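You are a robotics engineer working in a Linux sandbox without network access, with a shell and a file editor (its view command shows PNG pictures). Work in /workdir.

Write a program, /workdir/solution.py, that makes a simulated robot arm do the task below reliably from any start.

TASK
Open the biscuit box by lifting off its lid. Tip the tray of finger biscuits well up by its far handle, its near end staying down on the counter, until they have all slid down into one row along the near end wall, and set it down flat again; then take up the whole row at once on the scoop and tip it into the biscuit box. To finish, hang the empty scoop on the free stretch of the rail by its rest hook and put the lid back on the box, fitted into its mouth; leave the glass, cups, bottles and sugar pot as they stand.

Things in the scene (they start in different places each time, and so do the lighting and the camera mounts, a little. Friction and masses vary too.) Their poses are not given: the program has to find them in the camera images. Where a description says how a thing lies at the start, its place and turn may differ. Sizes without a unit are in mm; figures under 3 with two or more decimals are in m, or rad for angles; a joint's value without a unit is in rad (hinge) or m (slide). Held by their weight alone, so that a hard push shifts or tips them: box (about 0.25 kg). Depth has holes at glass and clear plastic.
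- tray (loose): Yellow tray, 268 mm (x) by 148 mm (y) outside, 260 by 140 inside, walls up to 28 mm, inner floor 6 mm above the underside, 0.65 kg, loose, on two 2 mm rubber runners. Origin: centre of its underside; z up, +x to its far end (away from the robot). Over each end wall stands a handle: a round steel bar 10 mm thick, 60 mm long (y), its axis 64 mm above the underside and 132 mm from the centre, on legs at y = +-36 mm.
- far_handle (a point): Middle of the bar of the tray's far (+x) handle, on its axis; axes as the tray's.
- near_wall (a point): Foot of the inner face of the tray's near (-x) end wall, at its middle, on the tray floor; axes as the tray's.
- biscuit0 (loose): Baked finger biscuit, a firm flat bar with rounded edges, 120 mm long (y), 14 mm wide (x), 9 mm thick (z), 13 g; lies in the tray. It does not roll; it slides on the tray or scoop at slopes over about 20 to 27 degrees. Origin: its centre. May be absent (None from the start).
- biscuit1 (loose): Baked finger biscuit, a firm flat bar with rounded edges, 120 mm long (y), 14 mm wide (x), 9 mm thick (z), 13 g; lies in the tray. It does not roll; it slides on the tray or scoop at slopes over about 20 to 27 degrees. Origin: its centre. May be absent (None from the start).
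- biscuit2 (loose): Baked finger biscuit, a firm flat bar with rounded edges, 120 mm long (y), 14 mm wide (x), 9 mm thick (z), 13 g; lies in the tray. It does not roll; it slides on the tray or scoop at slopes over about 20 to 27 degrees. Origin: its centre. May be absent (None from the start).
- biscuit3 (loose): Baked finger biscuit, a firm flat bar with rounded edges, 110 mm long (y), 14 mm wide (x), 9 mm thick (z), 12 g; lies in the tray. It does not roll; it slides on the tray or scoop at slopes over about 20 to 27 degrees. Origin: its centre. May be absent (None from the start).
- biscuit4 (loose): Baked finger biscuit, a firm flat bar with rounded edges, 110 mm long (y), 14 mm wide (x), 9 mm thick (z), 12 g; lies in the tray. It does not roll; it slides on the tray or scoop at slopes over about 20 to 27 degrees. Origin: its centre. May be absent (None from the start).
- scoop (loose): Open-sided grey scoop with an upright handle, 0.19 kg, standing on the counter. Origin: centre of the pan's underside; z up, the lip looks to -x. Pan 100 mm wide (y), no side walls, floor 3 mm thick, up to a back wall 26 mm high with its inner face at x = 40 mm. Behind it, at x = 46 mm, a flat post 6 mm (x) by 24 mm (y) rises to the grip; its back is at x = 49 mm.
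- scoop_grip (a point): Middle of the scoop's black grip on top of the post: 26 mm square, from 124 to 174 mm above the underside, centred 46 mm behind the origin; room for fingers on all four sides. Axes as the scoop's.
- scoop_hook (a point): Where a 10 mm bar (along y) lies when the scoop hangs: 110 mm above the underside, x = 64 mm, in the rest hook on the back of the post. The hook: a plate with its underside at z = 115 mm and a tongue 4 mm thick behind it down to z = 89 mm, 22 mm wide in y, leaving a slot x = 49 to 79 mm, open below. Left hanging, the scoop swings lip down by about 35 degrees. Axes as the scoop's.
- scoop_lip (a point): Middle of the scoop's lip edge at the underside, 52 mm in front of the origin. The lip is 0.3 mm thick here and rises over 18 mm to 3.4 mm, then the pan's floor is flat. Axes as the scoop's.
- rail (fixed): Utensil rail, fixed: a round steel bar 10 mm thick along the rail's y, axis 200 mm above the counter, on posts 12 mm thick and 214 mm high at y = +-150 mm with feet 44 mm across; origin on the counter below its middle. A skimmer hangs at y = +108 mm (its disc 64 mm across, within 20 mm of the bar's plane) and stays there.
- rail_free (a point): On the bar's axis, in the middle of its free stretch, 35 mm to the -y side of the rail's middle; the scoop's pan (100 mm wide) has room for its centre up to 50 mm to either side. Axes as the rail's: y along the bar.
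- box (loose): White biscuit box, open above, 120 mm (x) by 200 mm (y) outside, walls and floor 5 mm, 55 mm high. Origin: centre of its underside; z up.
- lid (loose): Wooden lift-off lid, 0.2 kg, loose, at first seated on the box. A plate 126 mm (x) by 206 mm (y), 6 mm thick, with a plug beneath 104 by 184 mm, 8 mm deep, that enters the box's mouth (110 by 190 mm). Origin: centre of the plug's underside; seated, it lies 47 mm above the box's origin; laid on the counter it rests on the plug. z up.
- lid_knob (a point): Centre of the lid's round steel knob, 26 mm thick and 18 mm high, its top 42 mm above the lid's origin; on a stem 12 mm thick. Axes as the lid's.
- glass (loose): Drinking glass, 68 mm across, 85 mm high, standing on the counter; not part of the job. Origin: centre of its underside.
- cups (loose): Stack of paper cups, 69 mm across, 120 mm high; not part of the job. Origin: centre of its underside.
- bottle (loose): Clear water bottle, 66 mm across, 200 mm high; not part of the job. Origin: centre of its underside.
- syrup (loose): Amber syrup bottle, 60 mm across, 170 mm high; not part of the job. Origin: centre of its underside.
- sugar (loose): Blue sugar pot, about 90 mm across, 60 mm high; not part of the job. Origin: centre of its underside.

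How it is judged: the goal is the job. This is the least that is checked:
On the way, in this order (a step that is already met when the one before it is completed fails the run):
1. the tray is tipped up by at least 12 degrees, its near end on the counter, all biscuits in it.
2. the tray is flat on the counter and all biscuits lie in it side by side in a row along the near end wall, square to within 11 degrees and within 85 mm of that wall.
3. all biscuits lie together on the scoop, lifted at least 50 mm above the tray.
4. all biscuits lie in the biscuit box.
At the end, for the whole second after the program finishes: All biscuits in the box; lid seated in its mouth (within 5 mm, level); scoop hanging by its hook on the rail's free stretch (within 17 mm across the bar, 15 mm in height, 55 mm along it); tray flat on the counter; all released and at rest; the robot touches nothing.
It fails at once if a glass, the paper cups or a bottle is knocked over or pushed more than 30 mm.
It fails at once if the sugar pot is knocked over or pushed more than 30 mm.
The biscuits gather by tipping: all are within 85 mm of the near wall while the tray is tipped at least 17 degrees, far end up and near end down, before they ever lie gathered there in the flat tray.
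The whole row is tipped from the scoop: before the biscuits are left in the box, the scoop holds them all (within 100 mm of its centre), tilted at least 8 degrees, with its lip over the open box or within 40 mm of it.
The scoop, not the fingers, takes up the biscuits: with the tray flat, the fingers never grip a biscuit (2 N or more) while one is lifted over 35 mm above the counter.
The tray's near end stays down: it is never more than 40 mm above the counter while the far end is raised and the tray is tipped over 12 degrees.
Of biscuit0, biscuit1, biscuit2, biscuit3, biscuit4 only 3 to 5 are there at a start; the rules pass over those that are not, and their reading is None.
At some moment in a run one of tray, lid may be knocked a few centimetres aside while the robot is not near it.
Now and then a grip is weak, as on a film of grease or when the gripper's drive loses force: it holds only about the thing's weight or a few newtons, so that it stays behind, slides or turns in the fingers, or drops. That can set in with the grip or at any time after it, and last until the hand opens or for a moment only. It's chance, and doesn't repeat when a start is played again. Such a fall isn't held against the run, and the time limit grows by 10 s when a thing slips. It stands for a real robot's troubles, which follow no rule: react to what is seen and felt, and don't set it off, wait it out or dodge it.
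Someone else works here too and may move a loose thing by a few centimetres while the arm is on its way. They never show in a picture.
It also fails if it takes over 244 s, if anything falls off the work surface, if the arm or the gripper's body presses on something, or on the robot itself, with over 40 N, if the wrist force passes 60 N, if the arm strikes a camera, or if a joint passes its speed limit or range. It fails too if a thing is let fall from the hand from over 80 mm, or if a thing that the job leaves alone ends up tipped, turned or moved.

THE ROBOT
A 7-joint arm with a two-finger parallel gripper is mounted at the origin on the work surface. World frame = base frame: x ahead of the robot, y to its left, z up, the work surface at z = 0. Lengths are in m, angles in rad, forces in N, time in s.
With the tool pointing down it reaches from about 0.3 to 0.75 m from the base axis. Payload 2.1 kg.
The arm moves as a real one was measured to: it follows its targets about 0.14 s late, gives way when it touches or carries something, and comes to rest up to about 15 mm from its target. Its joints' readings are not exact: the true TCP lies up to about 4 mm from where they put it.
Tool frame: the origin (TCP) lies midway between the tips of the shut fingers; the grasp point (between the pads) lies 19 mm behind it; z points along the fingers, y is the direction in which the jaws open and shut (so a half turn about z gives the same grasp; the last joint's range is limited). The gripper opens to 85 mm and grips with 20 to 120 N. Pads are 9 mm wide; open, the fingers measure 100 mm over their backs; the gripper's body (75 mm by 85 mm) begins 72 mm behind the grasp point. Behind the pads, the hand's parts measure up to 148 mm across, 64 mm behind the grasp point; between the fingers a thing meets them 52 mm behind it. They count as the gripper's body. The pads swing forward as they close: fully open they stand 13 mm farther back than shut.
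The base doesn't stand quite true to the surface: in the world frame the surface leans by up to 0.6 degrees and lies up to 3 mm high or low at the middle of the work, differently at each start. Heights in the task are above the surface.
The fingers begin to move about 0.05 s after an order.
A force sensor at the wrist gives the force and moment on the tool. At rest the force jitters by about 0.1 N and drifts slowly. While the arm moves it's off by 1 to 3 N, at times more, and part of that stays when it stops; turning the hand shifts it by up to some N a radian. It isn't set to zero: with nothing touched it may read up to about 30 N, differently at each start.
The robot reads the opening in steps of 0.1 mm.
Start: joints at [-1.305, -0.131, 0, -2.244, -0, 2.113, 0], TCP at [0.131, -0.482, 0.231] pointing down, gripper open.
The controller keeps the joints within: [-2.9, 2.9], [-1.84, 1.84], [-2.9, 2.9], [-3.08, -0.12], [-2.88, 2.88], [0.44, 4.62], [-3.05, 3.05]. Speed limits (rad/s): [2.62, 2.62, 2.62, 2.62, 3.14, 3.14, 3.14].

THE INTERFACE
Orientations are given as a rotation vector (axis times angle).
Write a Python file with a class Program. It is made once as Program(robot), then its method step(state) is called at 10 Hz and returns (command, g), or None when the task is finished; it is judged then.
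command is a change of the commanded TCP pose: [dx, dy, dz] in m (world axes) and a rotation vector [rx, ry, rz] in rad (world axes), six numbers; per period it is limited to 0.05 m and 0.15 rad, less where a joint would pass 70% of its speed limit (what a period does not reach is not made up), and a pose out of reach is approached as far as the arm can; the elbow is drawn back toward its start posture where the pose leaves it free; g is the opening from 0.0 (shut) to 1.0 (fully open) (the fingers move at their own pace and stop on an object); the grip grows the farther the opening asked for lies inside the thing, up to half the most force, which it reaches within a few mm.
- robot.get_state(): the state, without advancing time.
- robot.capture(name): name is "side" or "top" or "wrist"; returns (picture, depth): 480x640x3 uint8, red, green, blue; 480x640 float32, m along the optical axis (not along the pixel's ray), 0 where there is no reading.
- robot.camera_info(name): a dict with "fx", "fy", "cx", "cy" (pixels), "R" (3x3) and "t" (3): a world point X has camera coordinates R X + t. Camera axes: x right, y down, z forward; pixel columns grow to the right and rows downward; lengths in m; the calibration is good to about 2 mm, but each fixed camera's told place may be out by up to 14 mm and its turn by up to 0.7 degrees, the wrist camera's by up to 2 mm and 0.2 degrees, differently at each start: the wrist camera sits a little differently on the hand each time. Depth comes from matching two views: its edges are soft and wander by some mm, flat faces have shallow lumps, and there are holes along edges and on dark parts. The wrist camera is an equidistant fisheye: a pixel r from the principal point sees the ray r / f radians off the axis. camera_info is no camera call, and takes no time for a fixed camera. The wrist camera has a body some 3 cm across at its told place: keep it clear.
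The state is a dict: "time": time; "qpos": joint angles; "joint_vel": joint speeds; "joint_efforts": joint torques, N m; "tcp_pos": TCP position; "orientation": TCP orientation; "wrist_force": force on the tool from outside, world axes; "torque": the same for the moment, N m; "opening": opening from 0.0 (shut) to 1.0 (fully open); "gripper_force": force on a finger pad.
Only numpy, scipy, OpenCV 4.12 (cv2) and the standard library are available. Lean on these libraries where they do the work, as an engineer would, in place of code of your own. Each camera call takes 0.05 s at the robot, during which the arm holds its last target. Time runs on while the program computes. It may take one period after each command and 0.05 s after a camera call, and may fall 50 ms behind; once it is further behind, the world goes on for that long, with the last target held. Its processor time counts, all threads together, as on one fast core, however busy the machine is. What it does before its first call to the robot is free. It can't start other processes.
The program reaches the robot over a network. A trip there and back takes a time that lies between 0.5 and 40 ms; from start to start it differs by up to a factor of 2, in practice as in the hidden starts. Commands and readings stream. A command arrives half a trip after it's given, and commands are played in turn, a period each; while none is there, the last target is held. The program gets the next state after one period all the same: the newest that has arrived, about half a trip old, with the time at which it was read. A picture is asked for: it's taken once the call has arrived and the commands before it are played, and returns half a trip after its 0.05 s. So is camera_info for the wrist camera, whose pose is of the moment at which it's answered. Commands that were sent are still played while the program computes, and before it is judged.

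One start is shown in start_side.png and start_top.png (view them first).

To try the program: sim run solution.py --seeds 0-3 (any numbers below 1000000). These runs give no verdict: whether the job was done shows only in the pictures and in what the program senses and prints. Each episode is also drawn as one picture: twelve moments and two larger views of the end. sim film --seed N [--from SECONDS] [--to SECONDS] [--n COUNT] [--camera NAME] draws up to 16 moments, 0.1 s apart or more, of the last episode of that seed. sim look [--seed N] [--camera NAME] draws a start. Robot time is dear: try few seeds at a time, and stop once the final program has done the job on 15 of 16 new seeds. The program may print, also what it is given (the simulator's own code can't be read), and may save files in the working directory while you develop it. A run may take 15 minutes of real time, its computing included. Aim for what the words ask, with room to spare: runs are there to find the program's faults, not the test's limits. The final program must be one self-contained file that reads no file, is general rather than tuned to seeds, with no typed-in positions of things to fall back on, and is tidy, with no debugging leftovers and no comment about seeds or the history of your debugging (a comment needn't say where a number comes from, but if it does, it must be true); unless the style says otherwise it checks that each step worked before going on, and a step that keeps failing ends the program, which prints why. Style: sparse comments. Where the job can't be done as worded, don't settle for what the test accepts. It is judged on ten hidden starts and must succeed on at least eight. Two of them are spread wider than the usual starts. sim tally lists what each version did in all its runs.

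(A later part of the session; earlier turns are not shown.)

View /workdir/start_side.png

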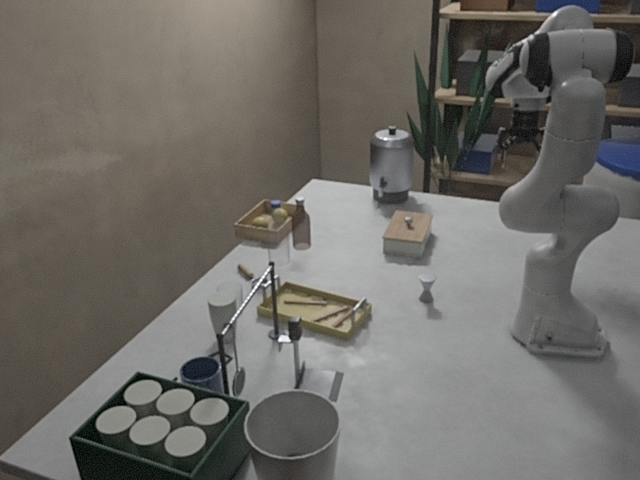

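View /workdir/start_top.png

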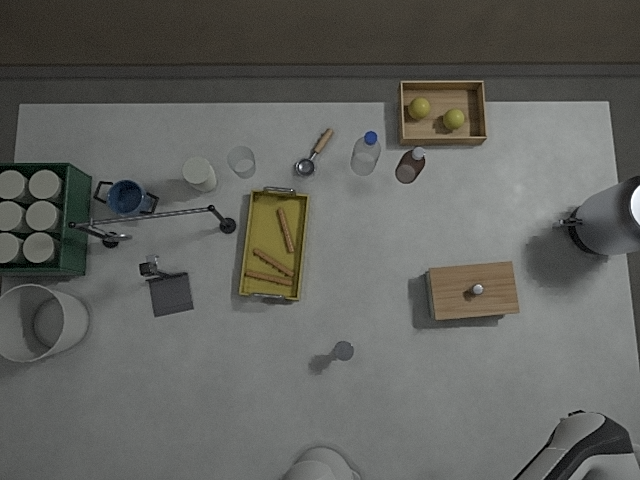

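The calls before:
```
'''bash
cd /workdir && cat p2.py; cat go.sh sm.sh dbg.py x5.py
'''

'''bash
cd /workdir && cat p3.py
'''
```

```text


# ---------------------------------------------------------------- arm

FULL_STRETCH = 0.715
SIDEWAYS = np.array([1, 1, 0, 1, 1, 1])


def posture(tcp):
    """Estimated shoulder-to-wrist distance, and how far the wrist is bent from straight."""
    upper, fore, crank = 0.3266, 0.3928, 12.1 * DEG
    axis = tcp[:3, 2]
    last_joint = tcp[:3, 3] - 0.298 * axis - [0, 0, 0.333]
    forearm = outward = np.r_[last_joint[:2], 0] / np.linalg.norm(last_joint[:2])
    for _ in range(2):
        across = forearm - axis * (forearm @ axis)
        wrist = last_joint - 0.088 * across / np.linalg.norm(across)
        stretch = np.linalg.norm(wrist)
        fold = np.arccos(min(1.0, (stretch ** 2 + fore ** 2 - upper ** 2) / (2 * stretch * fore)))
        slope = np.arcsin(wrist[2] / stretch) - fold - crank
        forearm = outward * np.cos(slope) + [0, 0, np.sin(slope)]
    if axis[2] > forearm[2]:
        return stretch, np.arcsin(abs(np.cross(outward, axis)[2]))
    return stretch, np.arccos(forearm @ axis)


def ease(tcp):
    """Positive where the arm is neither at full stretch nor straight at the wrist; more is better."""
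    stretch, bend = posture(tcp)
    return min((FULL_STRETCH - stretch) / 0.04, (bend - 5 * DEG) / (18 * DEG))


def viewpoint(subject, distance):
    """A hand pose above `subject`, leaning toward the robot if straight above is too far."""
    towards = pose(*subject[:3, 3], yaw=np.arctan2(subject[1, 3], subject[0, 3]))
    for lean in np.arange(0, 31, 5) * DEG:
        T = towards @ pose(pitch=-lean) @ inv(towards) @ raised(subject, distance) @ DOWN
        if posture(T)[0] < FULL_STRETCH - 0.03:
            break
    return T


class Arm:
    """Motions as generators of commands. A slow integral term takes out the arm's resting error."""

    def __init__(self, robot):
        self.robot = robot
        self.forces, self.pinches = deque(maxlen=3), deque(maxlen=2)
        self.sense(robot.get_state())
        self.target = self.tcp
        self.past = deque([self.tcp] * 3, maxlen=3)
        self.jaws = 1.0
        self.held_width, self.held_pinch = None, 0.0
        self.eye_error = np.zeros(3)
        self.tare()

    def sense(self, state):
        self.state = state
        self.tcp = moved(BASE, np.r_[state["tcp_pos"], state["orientation"]])
        self.width = state["opening"] * JAW_SPAN
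        self.forces.append(np.array(state["wrist_force"]))
        self.pinches.append(state["gripper_force"])

    def tare(self):
        self.zero = np.mean(self.forces, axis=0)

    @property
    def force(self):
        return self.forces[-1] - self.zero

    @property
    def push(self):
        """The size of the outside force, without the spikes of a first touch."""
        return min(np.linalg.norm(force - self.zero) for force in list(self.forces)[-2:])

    def tick(self, target=None, correct=1.0):
        """One period. `correct` weighs the integral term per axis: 0 where the hand is in contact."""
        target = self.target if target is None else target
        lagging = 0.4 * offset(self.tcp, self.past[1]) + 0.6 * offset(self.tcp, self.past[0])
        travel = offset(self.past[0], target)
        haste = np.linalg.norm(travel[:3]) / 0.03 + np.linalg.norm(travel[3:]) / 0.12
        command = offset(self.target, target) + 0.35 / (1 + haste ** 2) * correct * lagging
        self.target = target
        self.past.append(target)
        yield command, self.jaws
        if self.held_width and self.width < self.held_width - 0.0002 and max(self.pinches) < 0.3:
            self.held_width = None
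            raise StepFailed("the thing slipped out of the fingers")
        if self.held_width and max(self.pinches) < 0.2 * self.held_pinch:
            self.held_pinch = 0.0
            raise StepFailed("the grip has gone weak")
        if np.linalg.norm(lagging[:3]) > 0.08 or np.linalg.norm(lagging[3:]) > 20 * DEG:
            raise JobLost("the arm does not follow its commands")
        if self.push > 22:
            yield from self.give_way(6)
            raise StepFailed("the hand ran into something")

    def give_way(self, periods):
        """Stop pushing, and aim at where the hand then is."""
        for _ in range(periods):
            yield np.r_[np.clip(self.force / 2000, -0.008, 0.008), 0, 0, 0], self.jaws
        self.aim_at(self.tcp)

    def aim_at(self, target):
        """Take `target` as the pose aimed at, without commanding a move."""
        self.target = target
        self.past.extend([target] * 3)

    def wait(self, seconds, correct=1.0):
        for _ in range(round(seconds / PERIOD)):
            yield from self.tick(correct=correct)

    def follow(self, path, seconds):
        """Run along path(0..1), starting and ending gently."""
        count = max(2, int(np.ceil(seconds / PERIOD)))
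        for u in np.arange(1, count + 1) / count:
            yield from self.tick(path(0.5 - 0.5 * np.cos(np.pi * u)))

    def move(self, goal, speed=0.25):
        require(posture(goal)[0] < FULL_STRETCH, "it is out of the arm's reach")
        path, angle = blend(self.target, goal)
        length = np.linalg.norm(goal[:3, 3] - self.target[:3, 3])
        seconds = max(length / speed, angle / min(0.8, 4 * speed), 1.4 * np.sqrt(length / speed * 0.5))
        if length > 1e-4 or angle > 1e-3:
            yield from self.follow(path, seconds)

    def settle(self, tolerance=0.001, seconds=1.5):
        for count in range(round(seconds / PERIOD)):
            yield from self.tick()
            error = offset(self.tcp, self.target)
            if count >= 2 and np.linalg.norm(error[:3]) + 0.12 * np.linalg.norm(error[3:]) < tolerance:
                break

    def travel(self, goal):
        """Bring the empty hand to `goal` over everything on the counter."""
        if np.linalg.norm(goal[:2, 3] - self.target[:2, 3]) > 0.08:
            self.tare()
            yield from self.move(at_height(self.target, max(self.target[2, 3], TRAVEL_HEIGHT)))
            above = at_height(goal, max(goal[2, 3], TRAVEL_HEIGHT))
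            middle = blend(self.target, above)[0](0.5)
            radius = np.linalg.norm(middle[:2, 3])
            if radius < 0.33:
                middle[:2, 3] *= 0.4 / radius
                yield from self.move(middle, 0.3)
            yield from self.move(above, 0.3)
        yield from self.move(goal)

    def feel_down(self, goal, beyond, speed=0.02, force=2.0, gate=None):
        """Go down through `goal` until something is felt; returns how far above it that was.

        At `gate` above the goal the descent waits until the hand is in line.
        """
        self.tare()
        z, patience = self.target[2, 3], 25
        while self.force[2] < force and self.tcp[2, 3] > goal[2, 3] - beyond:
            error = offset(self.tcp, goal)
            if gate and patience and 0 < -error[2] - gate < 0.008 and np.hypot(*error[:2]) > 0.001:
                patience -= 1
            else:
                z -= speed * PERIOD
            yield from self.tick(at_height(goal, z), SIDEWAYS)
        yield from self.wait(0.2, SIDEWAYS)
        self.aim_at(at_height(goal, self.tcp[2, 3]))
        return self.tcp[2, 3] - goal[2, 3]

    def press(self, target, force):
        """One period toward `target`, with the height left to keep up a downward `force`."""
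        z = self.target[2, 3] + np.clip(0.00025 * (self.force[2] - force), -0.001, 0.001)
        yield from self.tick(at_height(target, z), SIDEWAYS)

    def reach(self, goal):
        """The last, straight stretch to a grasp; backs off if the fingers land on something."""
        self.tare()
        start, change = self.target, offset(self.target, goal)
        count = int(np.linalg.norm(change[:3]) / 0.007) + 3
        for u in np.arange(1, count + 1) / count:
            yield from self.tick(moved(start, (0.5 - 0.5 * np.cos(np.pi * u)) * change))
            if self.push > 7:
                yield from self.move(start)
                raise StepFailed("the fingers landed on something")
        for _ in range(25):
            yield from self.tick()
            error = offset(self.tcp, goal)[:3]
            moving = np.abs(self.state["joint_vel"]).max() > 0.015
            if not moving and np.linalg.norm(error) < 0.0025 and abs(error @ goal[:3, 0]) < 0.001:
                break

    def set_jaws(self, width):
        self.jaws = width / JAW_SPAN
        for count in range(15):
            before = self.width
            yield from self.tick(correct=0)
            if count >= 2 and abs(self.width - before) < 0.0003:
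                break

    def grip(self, width, name, force=None):
        """Close on a thing `width` thick, as hard as the hand can or only until `force`."""
        yield from self.set_jaws(width)
        if not force:
            yield from self.set_jaws(0.0)
        while force and self.jaws > 0 and self.state["gripper_force"] < force:
            self.jaws = max(0.0, self.jaws - 0.0003 / JAW_SPAN)
            yield from self.tick(correct=0)
        require(-0.007 < self.width - width < 0.004, f"the fingers missed the {name}")
        self.held_width, self.held_pinch = self.width, self.pinches[-1]

    def release(self, width):
        self.held_width = None
        yield from self.set_jaws(width)

    def look(self, tolerance=0.003):
        yield from self.settle(tolerance, 0.8)
        yield from self.wait(0.2, correct=0)
        picture, depth = self.robot.capture("wrist")
        info = self.robot.camera_info("wrist")
        self.sense(self.robot.get_state())
        return View(picture, depth, info, self.tcp, self.tcp[:3, :3] @ self.eye_error)
#!/bin/bash
cd /workdir; true; cat p1.py p2.py p3.py > solution.py
one(){ cat solution.py dbg.py $EXTRA | sed "s/SEED/$1/g" > d/dev_$1.py; sim run d/dev_$1.py --seeds $1 > d/out_$1.txt 2>&1; }
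export -f one
printf '%s\n' "$@" | xargs -P 4 -I{} bash -c 'one {}'
for s in "$@"; do cat d/out_$s.txt; done
for s in "$@"; do echo "== $s"; grep -E "##|!!|lean|in_box|strays|tipped|row_end|feel_down|wiggle|crooked" d/run_$s.txt | sed 's/np.float64//g' | cut -c1-125; done


import pickle as _pk, os as _os, sys as _sys
np.set_printoptions(precision=1,suppress=True,linewidth=200)
_D=dict(caps=[],log=[],ev=[]); _P=[None]
def _f(T):
    if isinstance(T,np.ndarray) and T.shape==(4,4): return np.r_[T[:3,3]*1e3,Rotation.from_matrix(T[:3,:3]).as_euler('ZYX',degrees=True)]
    if isinstance(T,tuple): return [_f(t) for t in T]
    if isinstance(T,np.ndarray) and T.ndim==2 and len(T)<8: return (T*[1e3,1e3,1/DEG]).round().tolist()
    if isinstance(T,np.ndarray): return T*1e3 if T.size<4 else T.shape
    if isinstance(T,float): return round(T*1e3,1)
    return T
def _t(): return '%.1f'%_P[0].arm.state['time'] if _P[0] else '0'
def _say(*a): _D['ev'].append(' '.join(map(str,(_t(),)+a)))
_print=print
def print(*a): _say('##',*a); _print(_t(),*a)
def _wrap(n):
    f=globals()[n]
    def g(*a,**k):
        r=f(*a,**k); _say('c%d'%(len(_D['caps'])-1),n,_f(r),*(['vs',_f(inv(a[1])@r)] if n in('locate_held_scoop','locate_tipped_tray') else [])); return r
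    globals()[n]=g
for _n in 'spot_tray spot_lid spot_rail spot_scoop locate_tray locate_box locate_rail locate_scoop locate_lid locate_held_scoop mounting_error crooked_biscuit locate_tipped_tray biscuits_shown row_end biscuits_in_box strays'.split(): _wrap(_n)
def _wrapg(C,n):
    f=getattr(C,n)
    def g(s,*a,**k):
        if C is _Prog: _say('>',n,[_f(x) for x in a if not isinstance(x,View)])
        r=yield from f(s,*a,**k)
        if C is Arm: _say('  ',n,_f(r),'w',round(s.width*1e3,1),round(s.state['gripper_force']),'F',s.force,'err',offset(s.tcp,s.target)*([1e3]*3+[1/DEG]*3))
        return r
    g.__name__=n; setattr(C,n,g)
import inspect as _i
_Prog=Program
for _n,_v in list(vars(Program).items()):
    if _i.isgeneratorfunction(_v) and _n not in('run','place','let_go','look_with_lid','look_with_scoop'): _wrapg(Program,_n)
for _n in('feel_down','grip','reach'): _wrapg(Arm,_n)
_bl=Program.best_lean
def _b2(s):
    r=_bl(s); _say('lean',r/DEG); return r
Program.best_lean=_b2
_vi=View.__init__
def _v2(s,p,d,i,tcp=None,e=0.):
    _D['caps'].append((p,(np.minimum(d,3)*2e4).astype('u2'),i,tcp,_t(),e)); _vi(s,p,d,i,tcp,e)
View.__init__=_v2
class Program(_Prog):
    def __init__(s,r):
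        _P[0]=s; super().__init__(r)
    def step(s,st):
        try: c=super().step(st)
        except Exception:
            import traceback; print(traceback.format_exc()); c=None
        if s.arm.held_width and _D['log'] and abs(st['gripper_force']-_D['log'][-1][0]['gripper_force'])>6 and _D.get('h'): _say('!! pinch',round(st['gripper_force'],1),round(st['opening']*85,1))
        _D['h']=s.arm.held_width
        _D['log'].append((st,s.arm.target,np.zeros(6),s.arm.zero,s.arm.jaws))
        if c is None or st['time']>235:
            open('d/run_SEED.txt','w').write('\n'.join(_D['ev'])+'\n'); _D['caps']=_D['caps'][:40]; _pk.dump(_D,open('d/run_SEED.pkl','wb')); return None
        return c
_CASE={16:('hang_scoop',1,9.5,25.9),13:('load_scoop',2,0.3,25.9),38:('close_box',1,10.0,28),34:('pour',1,5.5,25.9)}[SEED]
_S=dict(n=0,t=None,over=False)
def _hook(name):
    f=getattr(_Prog,name)
    def g(s,*a,**k):
        if _S['t'] is None and _CASE[1]==1: _S['t']=s.arm.state['time']+_CASE[2]
        r=yield from f(s,*a,**k)
        if _S['t'] is None: _S['t']=s.arm.state['time']+_CASE[2]
        return r
    g.__name__=name; setattr(_Prog,name,g)
_hook('scoop_up' if _CASE[1]==2 else _CASE[0])
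_Dev=Program
class Program(_Dev):
    def step(s,st):
        c=super().step(st)
        if c and _S['t'] and st['time']>_S['t'] and not _S['over']:
            if c[1]>0: _S['over']=True
            else:
                if not _S['n']: _say('!! INJECT'); _S['n']=1
                return c[0],_CASE[3]/85 if st["time"]<_S["t"]+1.0 or st["gripper_force"]>0.05 else 0.
        return c
if SEED==16:
    _sq=_Prog.square_biscuit; _k=[0]
    import inspect,textwrap
    def _sq2(s,x,y,t):
        _k[0]+=1
        if _k[0]==1:
            class Y(float):
                def __abs__(s): return 1.0
            y=Y(y)
        yield from _sq(s,x,y,t)
    _Prog.square_biscuit=_sq2
if SEED in(38,13):
    _lb=locate_box
    def locate_box(v,g):
        T=_lb(v,g); return T@pose(.004,-.0045) if _P[0].carried=='lid' else T
```

```text


# ---------------------------------------------------------------- the job

CAMERA_IN_HAND = np.array([-0.07, 0.025, -0.172])
LID_GRASP = pose(z=0.020) @ DOWN
GRIP_MIDDLE = pose(0.046, 0, 0.146)
FROM_LIP = pose(0.052)
TRAY_TILTS = np.array([46, 54]) * DEG
HANG_TILT = 33 * DEG
TRIES = 4


def handle_grasp(side, lean=0.0):
    return pose(0.132, 0, 0.064, pitch=lean) @ pose(z=-0.021, yaw=side * np.pi / 2) @ DOWN


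def scoop_grasp(lean):
    return GRIP_MIDDLE @ pose(pitch=lean) @ pose(z=-0.019) @ DOWN


def pouring(box, u):
    """The scoop from level above the box (u = 0) to tipped with its lip inside (u = 1)."""
    return box @ pose(-0.008 + 0.008 * u, 0, 0.078 - 0.048 * u ** 1.5, pitch=(4 - 42 * u) * DEG) @ FROM_LIP


def hooking(bar, x, z, tilt):
    """The scoop's pose that puts the bar at (x, z) in the scoop's axes."""
    return bar @ pose(pitch=-tilt) @ pose(-x, 0, -z)


class Program:
    def __init__(self, robot):
        self.robot = robot
        self.arm = Arm(robot)
        self.carried = None
        self.in_hand = None
        self.count = 0
        self.slant_allowed = 66 * DEG
        self.loaded = self.at_rail = False
        self.job = self.run()

    def step(self, state):
        self.arm.sense(state)
        return next(self.job, None)

    def run(self):
        for stage in (self.survey, self.open_box, self.gather, self.find_rail, self.transfer,
                      self.hang_scoop, self.close_box):
            for attempt in range(TRIES):
                try:
                    if attempt:
                        yield from self.recover()
                    yield from stage()
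                    break
                except StepFailed as failure:
                    print(f"{stage.__name__}, try {attempt + 1}: {failure}")
                except JobLost as loss:
                    print(f"Giving up in {stage.__name__}: {loss}.")
                    return
            else:
                print(f"Giving up: {stage.__name__} keeps failing.")
                return
        print("The biscuits are in the closed box and the scoop hangs on the rail.")

    def recover(self):
        """Get the hand empty and clear, noting where the thing it held has ended up."""
        arm = self.arm
        at_rail, self.at_rail = self.at_rail, False
        if arm.held_width and self.carried == "scoop":
            if at_rail:
                yield from arm.move(raised(arm.target, 0.04), 0.06)
                yield from arm.move(moved(arm.target, np.r_[-0.09 * self.bar[:3, 0], 0, 0, 0]), 0.1)
            yield from self.put_scoop_down(in_tray=self.loaded)
        elif arm.held_width and self.carried == "tray":
            yield from self.lower_tray()
        elif arm.held_width and self.carried == "lid":
            yield from arm.move(raised(arm.target, 0.02), 0.06)
            yield from self.park_lid()
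        elif self.carried == "scoop":
            self.scoop = footprint(arm.tcp @ self.in_hand)
        elif self.carried == "lid":
            self.lid = footprint(arm.tcp @ self.in_hand)
        yield from self.let_go(min(0.06, arm.width + 0.015) if self.carried != "scoop" else 0.06, 0.08)
        yield from arm.wait(0.5)

    def let_go(self, opening, retreat):
        self.carried = None
        yield from self.arm.release(opening)
        yield from self.arm.move(self.arm.target @ pose(z=-retreat), 0.15)

    def survey(self):
        yield from self.arm.wait(0.1)
        view = View(*self.robot.capture("top"), self.robot.camera_info("top"))
        self.tray, self.rail = spot_tray(view), spot_rail(view)
        self.scoop, self.scoop_home = spot_scoop(view, self.rail), None
        self.box = self.lid = spot_lid(view)
        self.obstacles = Obstacles(view)
        self.parking = self.obstacles.parking(self.box)
        self.obstacles.forget(self.scoop @ pose(0.046), 0.055, 0.06, 0.19)
        self.obstacles.forget(self.box, 0.08, 0.12, 0.10)
        self.obstacles.add(self.box, BOX, 0.055)
        self.arm.eye_error = mounting_error((yield from self.arm.look()))

    def place(self, goal, speed=0.2):
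        """Move the thing in the hand straight to `goal`."""
        yield from self.arm.move(goal @ inv(self.in_hand), speed)

    def carry(self, goal, radius, speed=0.2):
        """Take the thing in the hand to `goal`, no higher than the way needs."""
        start = footprint(self.arm.target @ self.in_hand) @ inv(footprint(goal)) @ goal

        def at(T, xy, height):
            return pose(*np.r_[xy, height] - T[:3, 3]) @ T

        legs = self.obstacles.route(
            start[:2, 3], goal[:2, 3], radius, goal[2, 3],
            lambda xy, height: posture(at(goal, xy, height) @ inv(self.in_hand))[0] < FULL_STRETCH)
        for (a, b, height), before, after in zip(legs, (start, start, goal), (start, goal, goal)):
            yield from self.place(at(before, a, height), speed)
            yield from self.place(at(after, b, height), speed)
        yield from self.place(goal, speed)

    # ------------------------------------------------------------ lid

    def pick_lid(self):
        arm = self.arm
        arm.jaws = 1.0
        yield from arm.travel(viewpoint(footprint(self.lid), TRAVEL_HEIGHT))
        self.lid = locate_resting_lid((yield from arm.look()), self.lid)
        yield from arm.move(raised(self.lid @ LID_GRASP, 0.07))
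        self.lid = locate_resting_lid((yield from arm.look()), self.lid)
        arm.jaws = 0.06 / JAW_SPAN
        yield from arm.move(raised(self.lid @ LID_GRASP, 0.05))
        yield from arm.reach(self.lid @ LID_GRASP)
        yield from arm.grip(0.026, "lid's knob")
        self.carried, self.in_hand = "lid", inv(LID_GRASP)
        yield from arm.move(raised(arm.target, 0.03), 0.06)

    def look_with_lid(self):
        view = yield from self.arm.look()
        expected = view.tcp @ self.in_hand
        region = np.abs((view.points - expected[:3, 3]) @ expected[:3, 2] - 0.008) < 0.03
        self.in_hand = inv(view.tcp) @ locate_lid(view, expected, region, held=True)
        return view

    def park_lid(self):
        yield from self.carry(raised(self.parking, 0.085), 0.135)
        yield from self.place(raised(self.parking, 0.035))
        yield from self.arm.feel_down(self.parking @ inv(self.in_hand), 0.03, 0.03)
        self.lid = self.parking

    def open_box(self):
        yield from self.pick_lid()
        yield from self.park_lid()
        yield from self.let_go(0.07, 0.14)
        view = yield from self.arm.look()
        self.lid = locate_resting_lid(view, self.lid)
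        require((inv(view.ground) @ self.lid)[2, 3] < 0.01, "the lid does not lie on the counter")

    def wiggle_in(self, goal):
        """Slide the lid over the rim in a widening spiral until its plug drops in."""
        arm = self.arm
        for angle in np.arange(0, 7 * np.pi, 0.35):
            radius = min(0.006, 0.002 + 0.0003 * angle)
            yield from arm.press(pose(radius * np.cos(angle), radius * np.sin(angle)) @ goal, 2.5)
            if arm.tcp[2, 3] < goal[2, 3] + 0.0015:
                break
        arm.aim_at(arm.tcp)

    def close_box(self):
        arm = self.arm
        yield from self.pick_lid()
        lookout = footprint(self.box) @ pose(0.05)
        height = max(0.10, self.obstacles.tallest_in(lookout, 0.085, 0.125) + 0.035)
        yield from self.carry(raised(lookout, height), 0.135)
        self.box = locate_box((yield from self.look_with_lid()), self.box)
        seat = self.box @ pose(z=0.047)
        yield from self.place(at_height(seat, height), 0.1)
        yield from self.place(raised(seat, 0.04))
        goal = seat @ inv(self.in_hand)
        if (yield from arm.feel_down(goal, 0.008, 0.015, gate=0.008)) > 0.002:
            yield from self.wiggle_in(goal)
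        self.lid = seat
        yield from self.let_go(0.07, 0.10)
        view = yield from arm.look()
        self.lid = locate_resting_lid(view, seat)
        above_counter = inv(view.ground) @ self.lid
        require(abs(above_counter[2, 3] - 0.047) < 0.002 and tilt_of(above_counter) < 1.2 * DEG,
                "the lid is not seated in the box's mouth")

    # ------------------------------------------------------------ tray

    def inspect_tray(self):
        arm = self.arm
        arm.jaws = 1.0
        above = footprint(self.tray) @ pose(yaw=self.side * np.pi / 2) @ pose(0.045)
        yield from arm.travel(viewpoint(above, TRAVEL_HEIGHT))
        view = yield from arm.look()
        self.tray = locate_tray(view, self.tray)
        local = apply(inv(self.tray), view.points[view.between(0.02, 0.2)])
        ahead = -local[(local[:, 0] < -0.155) & (np.abs(local[:, 1]) < 0.08), 0] - 0.134
        self.room_ahead = np.percentile(ahead, 3) if len(ahead) > 100 else 1.0
        return biscuit_points(view, self.tray)

    def in_a_row(self, points):
        return (row_end(points) < 0.014 * self.count + 0.008
                and biscuits_shown(points) > self.count - 0.6)

    def tipped_tray(self, tilt):
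        """The tray on its near edge, drawn back if its near handle would swing into something."""
        drawn_back = np.clip(0.062 * np.sin(tilt) + 0.012 - self.room_ahead, 0, 0.04)
        sunk = 0.002 * min(1.0, tilt / (10 * DEG))
        return self.tray @ pose(drawn_back, 0, -sunk) @ pitched(-tilt, -0.134, 0.002)

    def tip_to(self, goal, seconds):
        """The bar first rolls between the pads, which keeps the wrist bent; higher up, the hand
        turns a little ahead of the tray, so that the pads' friction holds the near end down."""
        start = self.tilt

        def path(u):
            self.tilt = start + u * (goal - start)
            lean = np.interp(self.tilt / DEG, [0, 22, 27, 32, 46], [0, 23, 26, 27, 24]) * DEG
            return self.tipped_tray(self.tilt) @ handle_grasp(self.side, lean)

        yield from self.arm.follow(path, seconds)

    def lower_tray(self):
        yield from self.tip_to(3 * DEG, 3.0)
        yield from self.arm.feel_down(self.tray @ handle_grasp(self.side), 0.001, force=5.0)

    def tip_tray(self):
        arm, grasp = self.arm, handle_grasp(self.side)
        arm.jaws = 0.045 / JAW_SPAN
        yield from arm.move(raised(self.tray @ grasp, 0.07))
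        self.tray = locate_tray((yield from arm.look()), self.tray)
        yield from arm.move(raised(self.tray @ grasp, 0.05))
        yield from arm.reach(self.tray @ grasp)
        yield from arm.grip(0.010, "tray's handle", force=21.0)
        self.carried, self.tilt = "tray", 0.0
        for tilt in TRAY_TILTS:
            yield from self.tip_to(tilt, 1.0 if self.tilt else 2.8)
            view = yield from arm.look()
            tray = locate_tipped_tray(view, self.tipped_tray(tilt))
            if self.in_a_row(biscuit_points(view, tray)):
                break
        yield from self.lower_tray()
        yield from self.let_go(0.04, 0.07)

    def roomier_side(self, hand):
        """Which of the two mirrored hand poses `hand(side)` keeps the camera clear of tall things."""
        return max((-1, 1), key=lambda side: self.obstacles.gap(
            apply(self.tray @ hand(side), CAMERA_IN_HAND), 0.15))

    def square_biscuit(self, x, y, turn):
        """Turn one biscuit crosswise between the fingertips, without lifting it off the floor."""
        arm = self.arm
        # It is left well away from the near wall: the tipping does the gathering.
        goal_x = np.clip(x, -0.025, 0.06)

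        def hand(x, y, yaw):
            return self.tray @ pose(x, y, 0.009, yaw) @ DOWN

        side = self.roomier_side(lambda side: pose(goal_x, yaw=side * np.pi / 2) @ DOWN)
        yaw = side * ((np.pi / 2 + side * turn + 55 * DEG) % np.pi - 55 * DEG)
        by_wall = abs(y) > 0.044
        arm.jaws = 0.0 if by_wall else 0.028 / JAW_SPAN
        yield from arm.move(raised(hand(x, y, yaw), 0.22))
        yield from arm.move(raised(hand(x, y, yaw), 0.04))
        if by_wall:
            # No room for a finger beside it: drag it to the middle under the shut fingertips.
            y = np.clip(y, -0.058, 0.058)
            yield from arm.feel_down(hand(x, y, yaw), 0.003)
            for dragged in np.linspace(y, 0, 20):
                yield from arm.press(hand(x, dragged, yaw), 3.0)
        else:
            yield from arm.reach(hand(x, y, yaw))
            yield from arm.grip(0.014, "biscuit", force=8.0)
            self.carried = "biscuit"
            start, end = np.array([x, y, yaw]), np.array([goal_x, 0, side * np.pi / 2])
            yield from arm.follow(lambda u: hand(*start + (end - start) * [u, np.sqrt(u), u]), 3.5)
            yield from arm.wait(0.3)
        yield from self.let_go(0.0 if by_wall else 0.022, 0.22)

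    def gather(self):
        self.side = self.roomier_side(handle_grasp)
        points = yield from self.inspect_tray()
        self.count = self.count or round(biscuits_shown(points))
        # A biscuit that lies lengthwise would stand on its end at the wall however far the tray is tipped.
        for _ in range(3):
            crooked = crooked_biscuit(points, self.slant_allowed)
            if crooked is None:
                break
            yield from self.square_biscuit(*crooked)
            points = yield from self.inspect_tray()
        yield from self.tip_tray()
        points = yield from self.inspect_tray()
        if not self.in_a_row(points):
            self.slant_allowed = 24 * DEG
            raise StepFailed("the biscuits do not lie in one row at the near wall")

    # ------------------------------------------------------------ scoop

    def find_rail(self):
        yield from self.arm.travel(viewpoint(self.rail @ pose(0, -0.02, 0.2), 0.13))
        self.rail, skimmer_side = locate_rail((yield from self.arm.look()), self.rail)
        self.bar = self.rail @ pose(0, -0.03 * skimmer_side, 0.2)

    def best_lean(self):
        """The hand's backward lean on the grip that suits the arm all through the scoop's work."""
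        x, y, _ = apply(inv(self.rail) @ self.scoop, GRIP_MIDDLE[:3, 3])
        most = 18 * DEG if abs(y) > 0.23 else np.clip((abs(x) - 0.055) / 0.072, 0, 18 * DEG)
        work = [self.tray @ pose(0.02, 0, 0.11), pouring(self.box, 0), pouring(self.box, 1),
                hooking(self.bar, 0.064, 0.072, 20 * DEG), hooking(self.bar, 0.072, 0.11, HANG_TILT)]
        return max(np.arange(-22 * DEG, most, 2 * DEG),
                   key=lambda lean: min(1, *(ease(T @ scoop_grasp(lean)) for T in work)) - abs(lean))

    def lookout(self, subject, towards):
        """Where to hold the scoop so that the camera sees `subject` past the pan's side."""
        side = np.sign(apply(inv(subject), towards[:3, 3])[1])
        pitch = np.clip(-self.lean, 4 * DEG, 14 * DEG)
        x = -0.015 + 0.4 * min(0, self.lean + pitch - 4 * DEG)
        return footprint(subject) @ pose(x, 0.15 * side - 0.01, 0.125, pitch=pitch)

    def pick_scoop(self):
        arm = self.arm
        arm.jaws = 1.0
        yield from arm.travel(viewpoint(footprint(self.scoop) @ pose(0.046), 0.30))
        self.scoop = locate_scoop((yield from arm.look()), self.scoop)
        if self.scoop_home is None:
            self.scoop_home = footprint(self.scoop)
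        self.lean = self.best_lean()
        grasp = scoop_grasp(self.lean)
        yield from arm.move(raised(self.scoop @ grasp, 0.085))
        self.scoop = locate_scoop((yield from arm.look()), self.scoop)
        arm.jaws = 0.06 / JAW_SPAN
        yield from arm.move(raised(self.scoop @ grasp, 0.065))
        yield from arm.reach(self.scoop @ grasp)
        yield from arm.grip(0.026, "scoop's grip")
        self.carried, self.in_hand = "scoop", inv(grasp)
        yield from arm.move(raised(arm.target, 0.045), 0.08)
        yield from self.look_with_scoop()

    def look_with_scoop(self):
        """A picture, the scoop's pose in the hand from it, and the biscuits on the scoop."""
        view = yield from self.arm.look()
        scoop = locate_held_scoop(view, view.tcp @ self.in_hand)
        self.in_hand = inv(view.tcp) @ scoop
        load = biscuits_shown(load_points(view, scoop))
        self.loaded = load > 0.4
        slip = offset(inv(scoop_grasp(self.lean)) @ GRIP_MIDDLE, self.in_hand @ GRIP_MIDDLE)
        require(np.linalg.norm(slip[:3]) < 0.012 and np.linalg.norm(slip[3:]) < 8 * DEG,
                "the scoop has shifted in the fingers")
        return view, load

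    def put_scoop_down(self, in_tray):
        """Stand the scoop where it can be gripped anew."""
        x, y, _ = apply(inv(self.tray) @ self.arm.tcp, self.in_hand[:3, 3])
        self.scoop = self.tray @ pose(np.clip(x, -0.05, 0.01), 0, 0.006) if in_tray else self.scoop_home
        if not in_tray or abs(y) > 0.02:
            yield from self.carry(raised(self.scoop, 0.11), 0.11)
        yield from self.place(raised(self.scoop, 0.035))
        yield from self.arm.feel_down(self.scoop @ inv(self.in_hand), 0.02, force=3.0)

    def scoop_up(self, start):
        """Slide the lip along the tray's floor from `start` to the near wall, tip it back, lift."""
        arm, grasp = self.arm, inv(self.in_hand)

        def lip_at(x, z=0.0, pitch=-3 * DEG):
            return self.tray @ pose(x, 0, 0.006 + z, pitch=pitch) @ FROM_LIP @ grasp

        def lip():
            return apply(inv(self.tray) @ arm.tcp @ self.in_hand, [-0.052, 0, -0.006])

        yield from arm.move(lip_at(start, 0.10))
        yield from arm.move(lip_at(start, 0.03), 0.12)
        height = yield from arm.feel_down(lip_at(start), 0.012)
        require(abs(height) < 0.007, "the scoop's lip did not come down on the tray's floor")
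        x, drags = start, []
        self.loaded = True
        while x > -0.142:
            x -= 0.004 if x > -0.112 else 0.0015
            yield from arm.press(lip_at(x), 3.0)
            drags.append(arm.force @ self.tray[:3, 0])
            if drags[-1] - np.median(drags) > (2.0 if lip()[0] < -0.126 else 8.0):
                break
        yield from arm.give_way(3)
        x, _, z = lip()
        arm.aim_at(lip_at(x, z))
        yield from arm.follow(lambda u: lip_at(x + 0.008 * u, z + 0.022 * u, (-3 + 11 * u) * DEG), 1.8)
        yield from arm.move(lip_at(x + 0.03, z + 0.03, 8 * DEG), 0.05)
        yield from arm.move(lip_at(x + 0.04, 0.135, 6 * DEG), 0.12)

    def gather_again(self):
        print("The row has come apart; tipping the tray again.")
        if self.loaded:
            yield from self.place(self.tray @ pose(0, 0, 0.11))
            yield from self.place(self.tray @ pose(-0.06, 0, 0.04) @ FROM_LIP, 0.1)
            yield from self.place(self.tray @ pose(-0.05, 0, 0.025, pitch=-36 * DEG) @ FROM_LIP, 0.07)
            yield from self.place(self.tray @ pose(-0.02, 0, 0.06, pitch=-36 * DEG) @ FROM_LIP, 0.05)
            yield from self.place(self.tray @ pose(0, 0, 0.11))
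            self.loaded = False
        yield from self.put_scoop_down(in_tray=False)
        yield from self.let_go(0.06, 0.07)
        yield from self.gather()
        yield from self.pick_scoop()

    def load_scoop(self):
        for _ in range(TRIES):
            yield from self.carry(self.lookout(self.tray, self.box), 0.11, 0.15)
            view, load = yield from self.look_with_scoop()
            before, self.tray = self.tray, locate_tray(view, self.tray)
            if np.linalg.norm(offset(before, self.tray)[:2]) > 0.025:
                yield from self.place(self.lookout(self.tray, self.box), 0.15)
                view, load = yield from self.look_with_scoop()
                self.tray = locate_tray(view, self.tray)
            points = biscuit_points(view, self.tray)
            if biscuits_shown(points) < 0.4:
                return
            row = 0.014 * max(biscuits_shown(points), self.count - load)
            if row_end(points) > row + 0.035:
                yield from self.gather_again()
            else:
                yield from self.scoop_up(max(row, row_end(points)) - 0.13 + 0.022)
        raise StepFailed("biscuits stay behind in the tray")

    def pour(self):
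        arm = self.arm
        yield from self.carry(self.lookout(self.box, self.tray), 0.11, 0.15)
        view, _ = yield from self.look_with_scoop()
        self.box = locate_box(view, self.box)
        yield from self.place(raised(pouring(self.box, 0), 0.012), 0.12)
        yield from self.place(pouring(self.box, 0))
        yield from arm.settle(0.003)
        require(np.linalg.norm(offset(arm.tcp, arm.target)[:3]) < 0.008, "the scoop is not over the box")
        yield from arm.follow(lambda u: pouring(self.box, u) @ inv(self.in_hand), 3.5)
        yield from arm.wait(0.5)
        yield from arm.move(raised(arm.target, 0.045), 0.05)
        yield from self.place(self.box @ pose(0.01, 0, 0.10, pitch=-8 * DEG), 0.1)

    def check_box(self):
        yield from self.carry(self.lookout(self.box, self.tray), 0.11)
        view, _ = yield from self.look_with_scoop()
        require(not self.loaded, "a biscuit stayed on the scoop")
        self.box = locate_box(view, self.box)
        amount, heap = biscuits_in_box(view, self.box)
        if amount < (self.count - 0.6 if strays(view, self.box, self.tray) else self.count / 2):
            raise JobLost("not all biscuits have reached the box")
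        if heap > 0.046:
            raise JobLost("the biscuits are heaped too high for the lid")

    def transfer(self):
        yield from self.pick_scoop()
        yield from self.load_scoop()
        if self.loaded:
            yield from self.pour()
        yield from self.check_box()

    def hang_scoop(self):
        arm = self.arm
        if not self.carried:
            yield from self.pick_scoop()
        yield from self.carry(hooking(self.bar, 0.14, 0.075, 0), 0.11)
        yield from self.place(hooking(self.bar, 0.125, 0.071, 20 * DEG), 0.1)
        yield from self.look_with_scoop()
        self.at_rail = True
        yield from self.place(hooking(self.bar, 0.064, 0.071, 20 * DEG), 0.08)
        yield from arm.settle(0.002)
        yield from self.place(hooking(self.bar, 0.064, 0.097, 20 * DEG), 0.04)
        yield from self.place(hooking(self.bar, 0.064, 0.097, HANG_TILT), 0.07)
        yield from self.look_with_scoop()
        hanging = hooking(self.bar, 0.072, 0.110, HANG_TILT)
        height = yield from arm.feel_down(hanging @ inv(self.in_hand), 0.012, 0.012)
        require(abs(height) < 0.009, "the hook did not come down on the bar")
        self.at_rail = False
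        yield from self.let_go(0.07, 0.08)
        self.scoop = footprint(hanging)
        scoop = locate_held_scoop((yield from arm.look()), hanging, range(6))
        x, y, z = apply(inv(self.bar) @ scoop, [0.064, 0, 0.11])
        require(abs(x) < 0.017 and abs(y) < 0.05 and abs(z) < 0.015, "the scoop does not hang on the bar")
```

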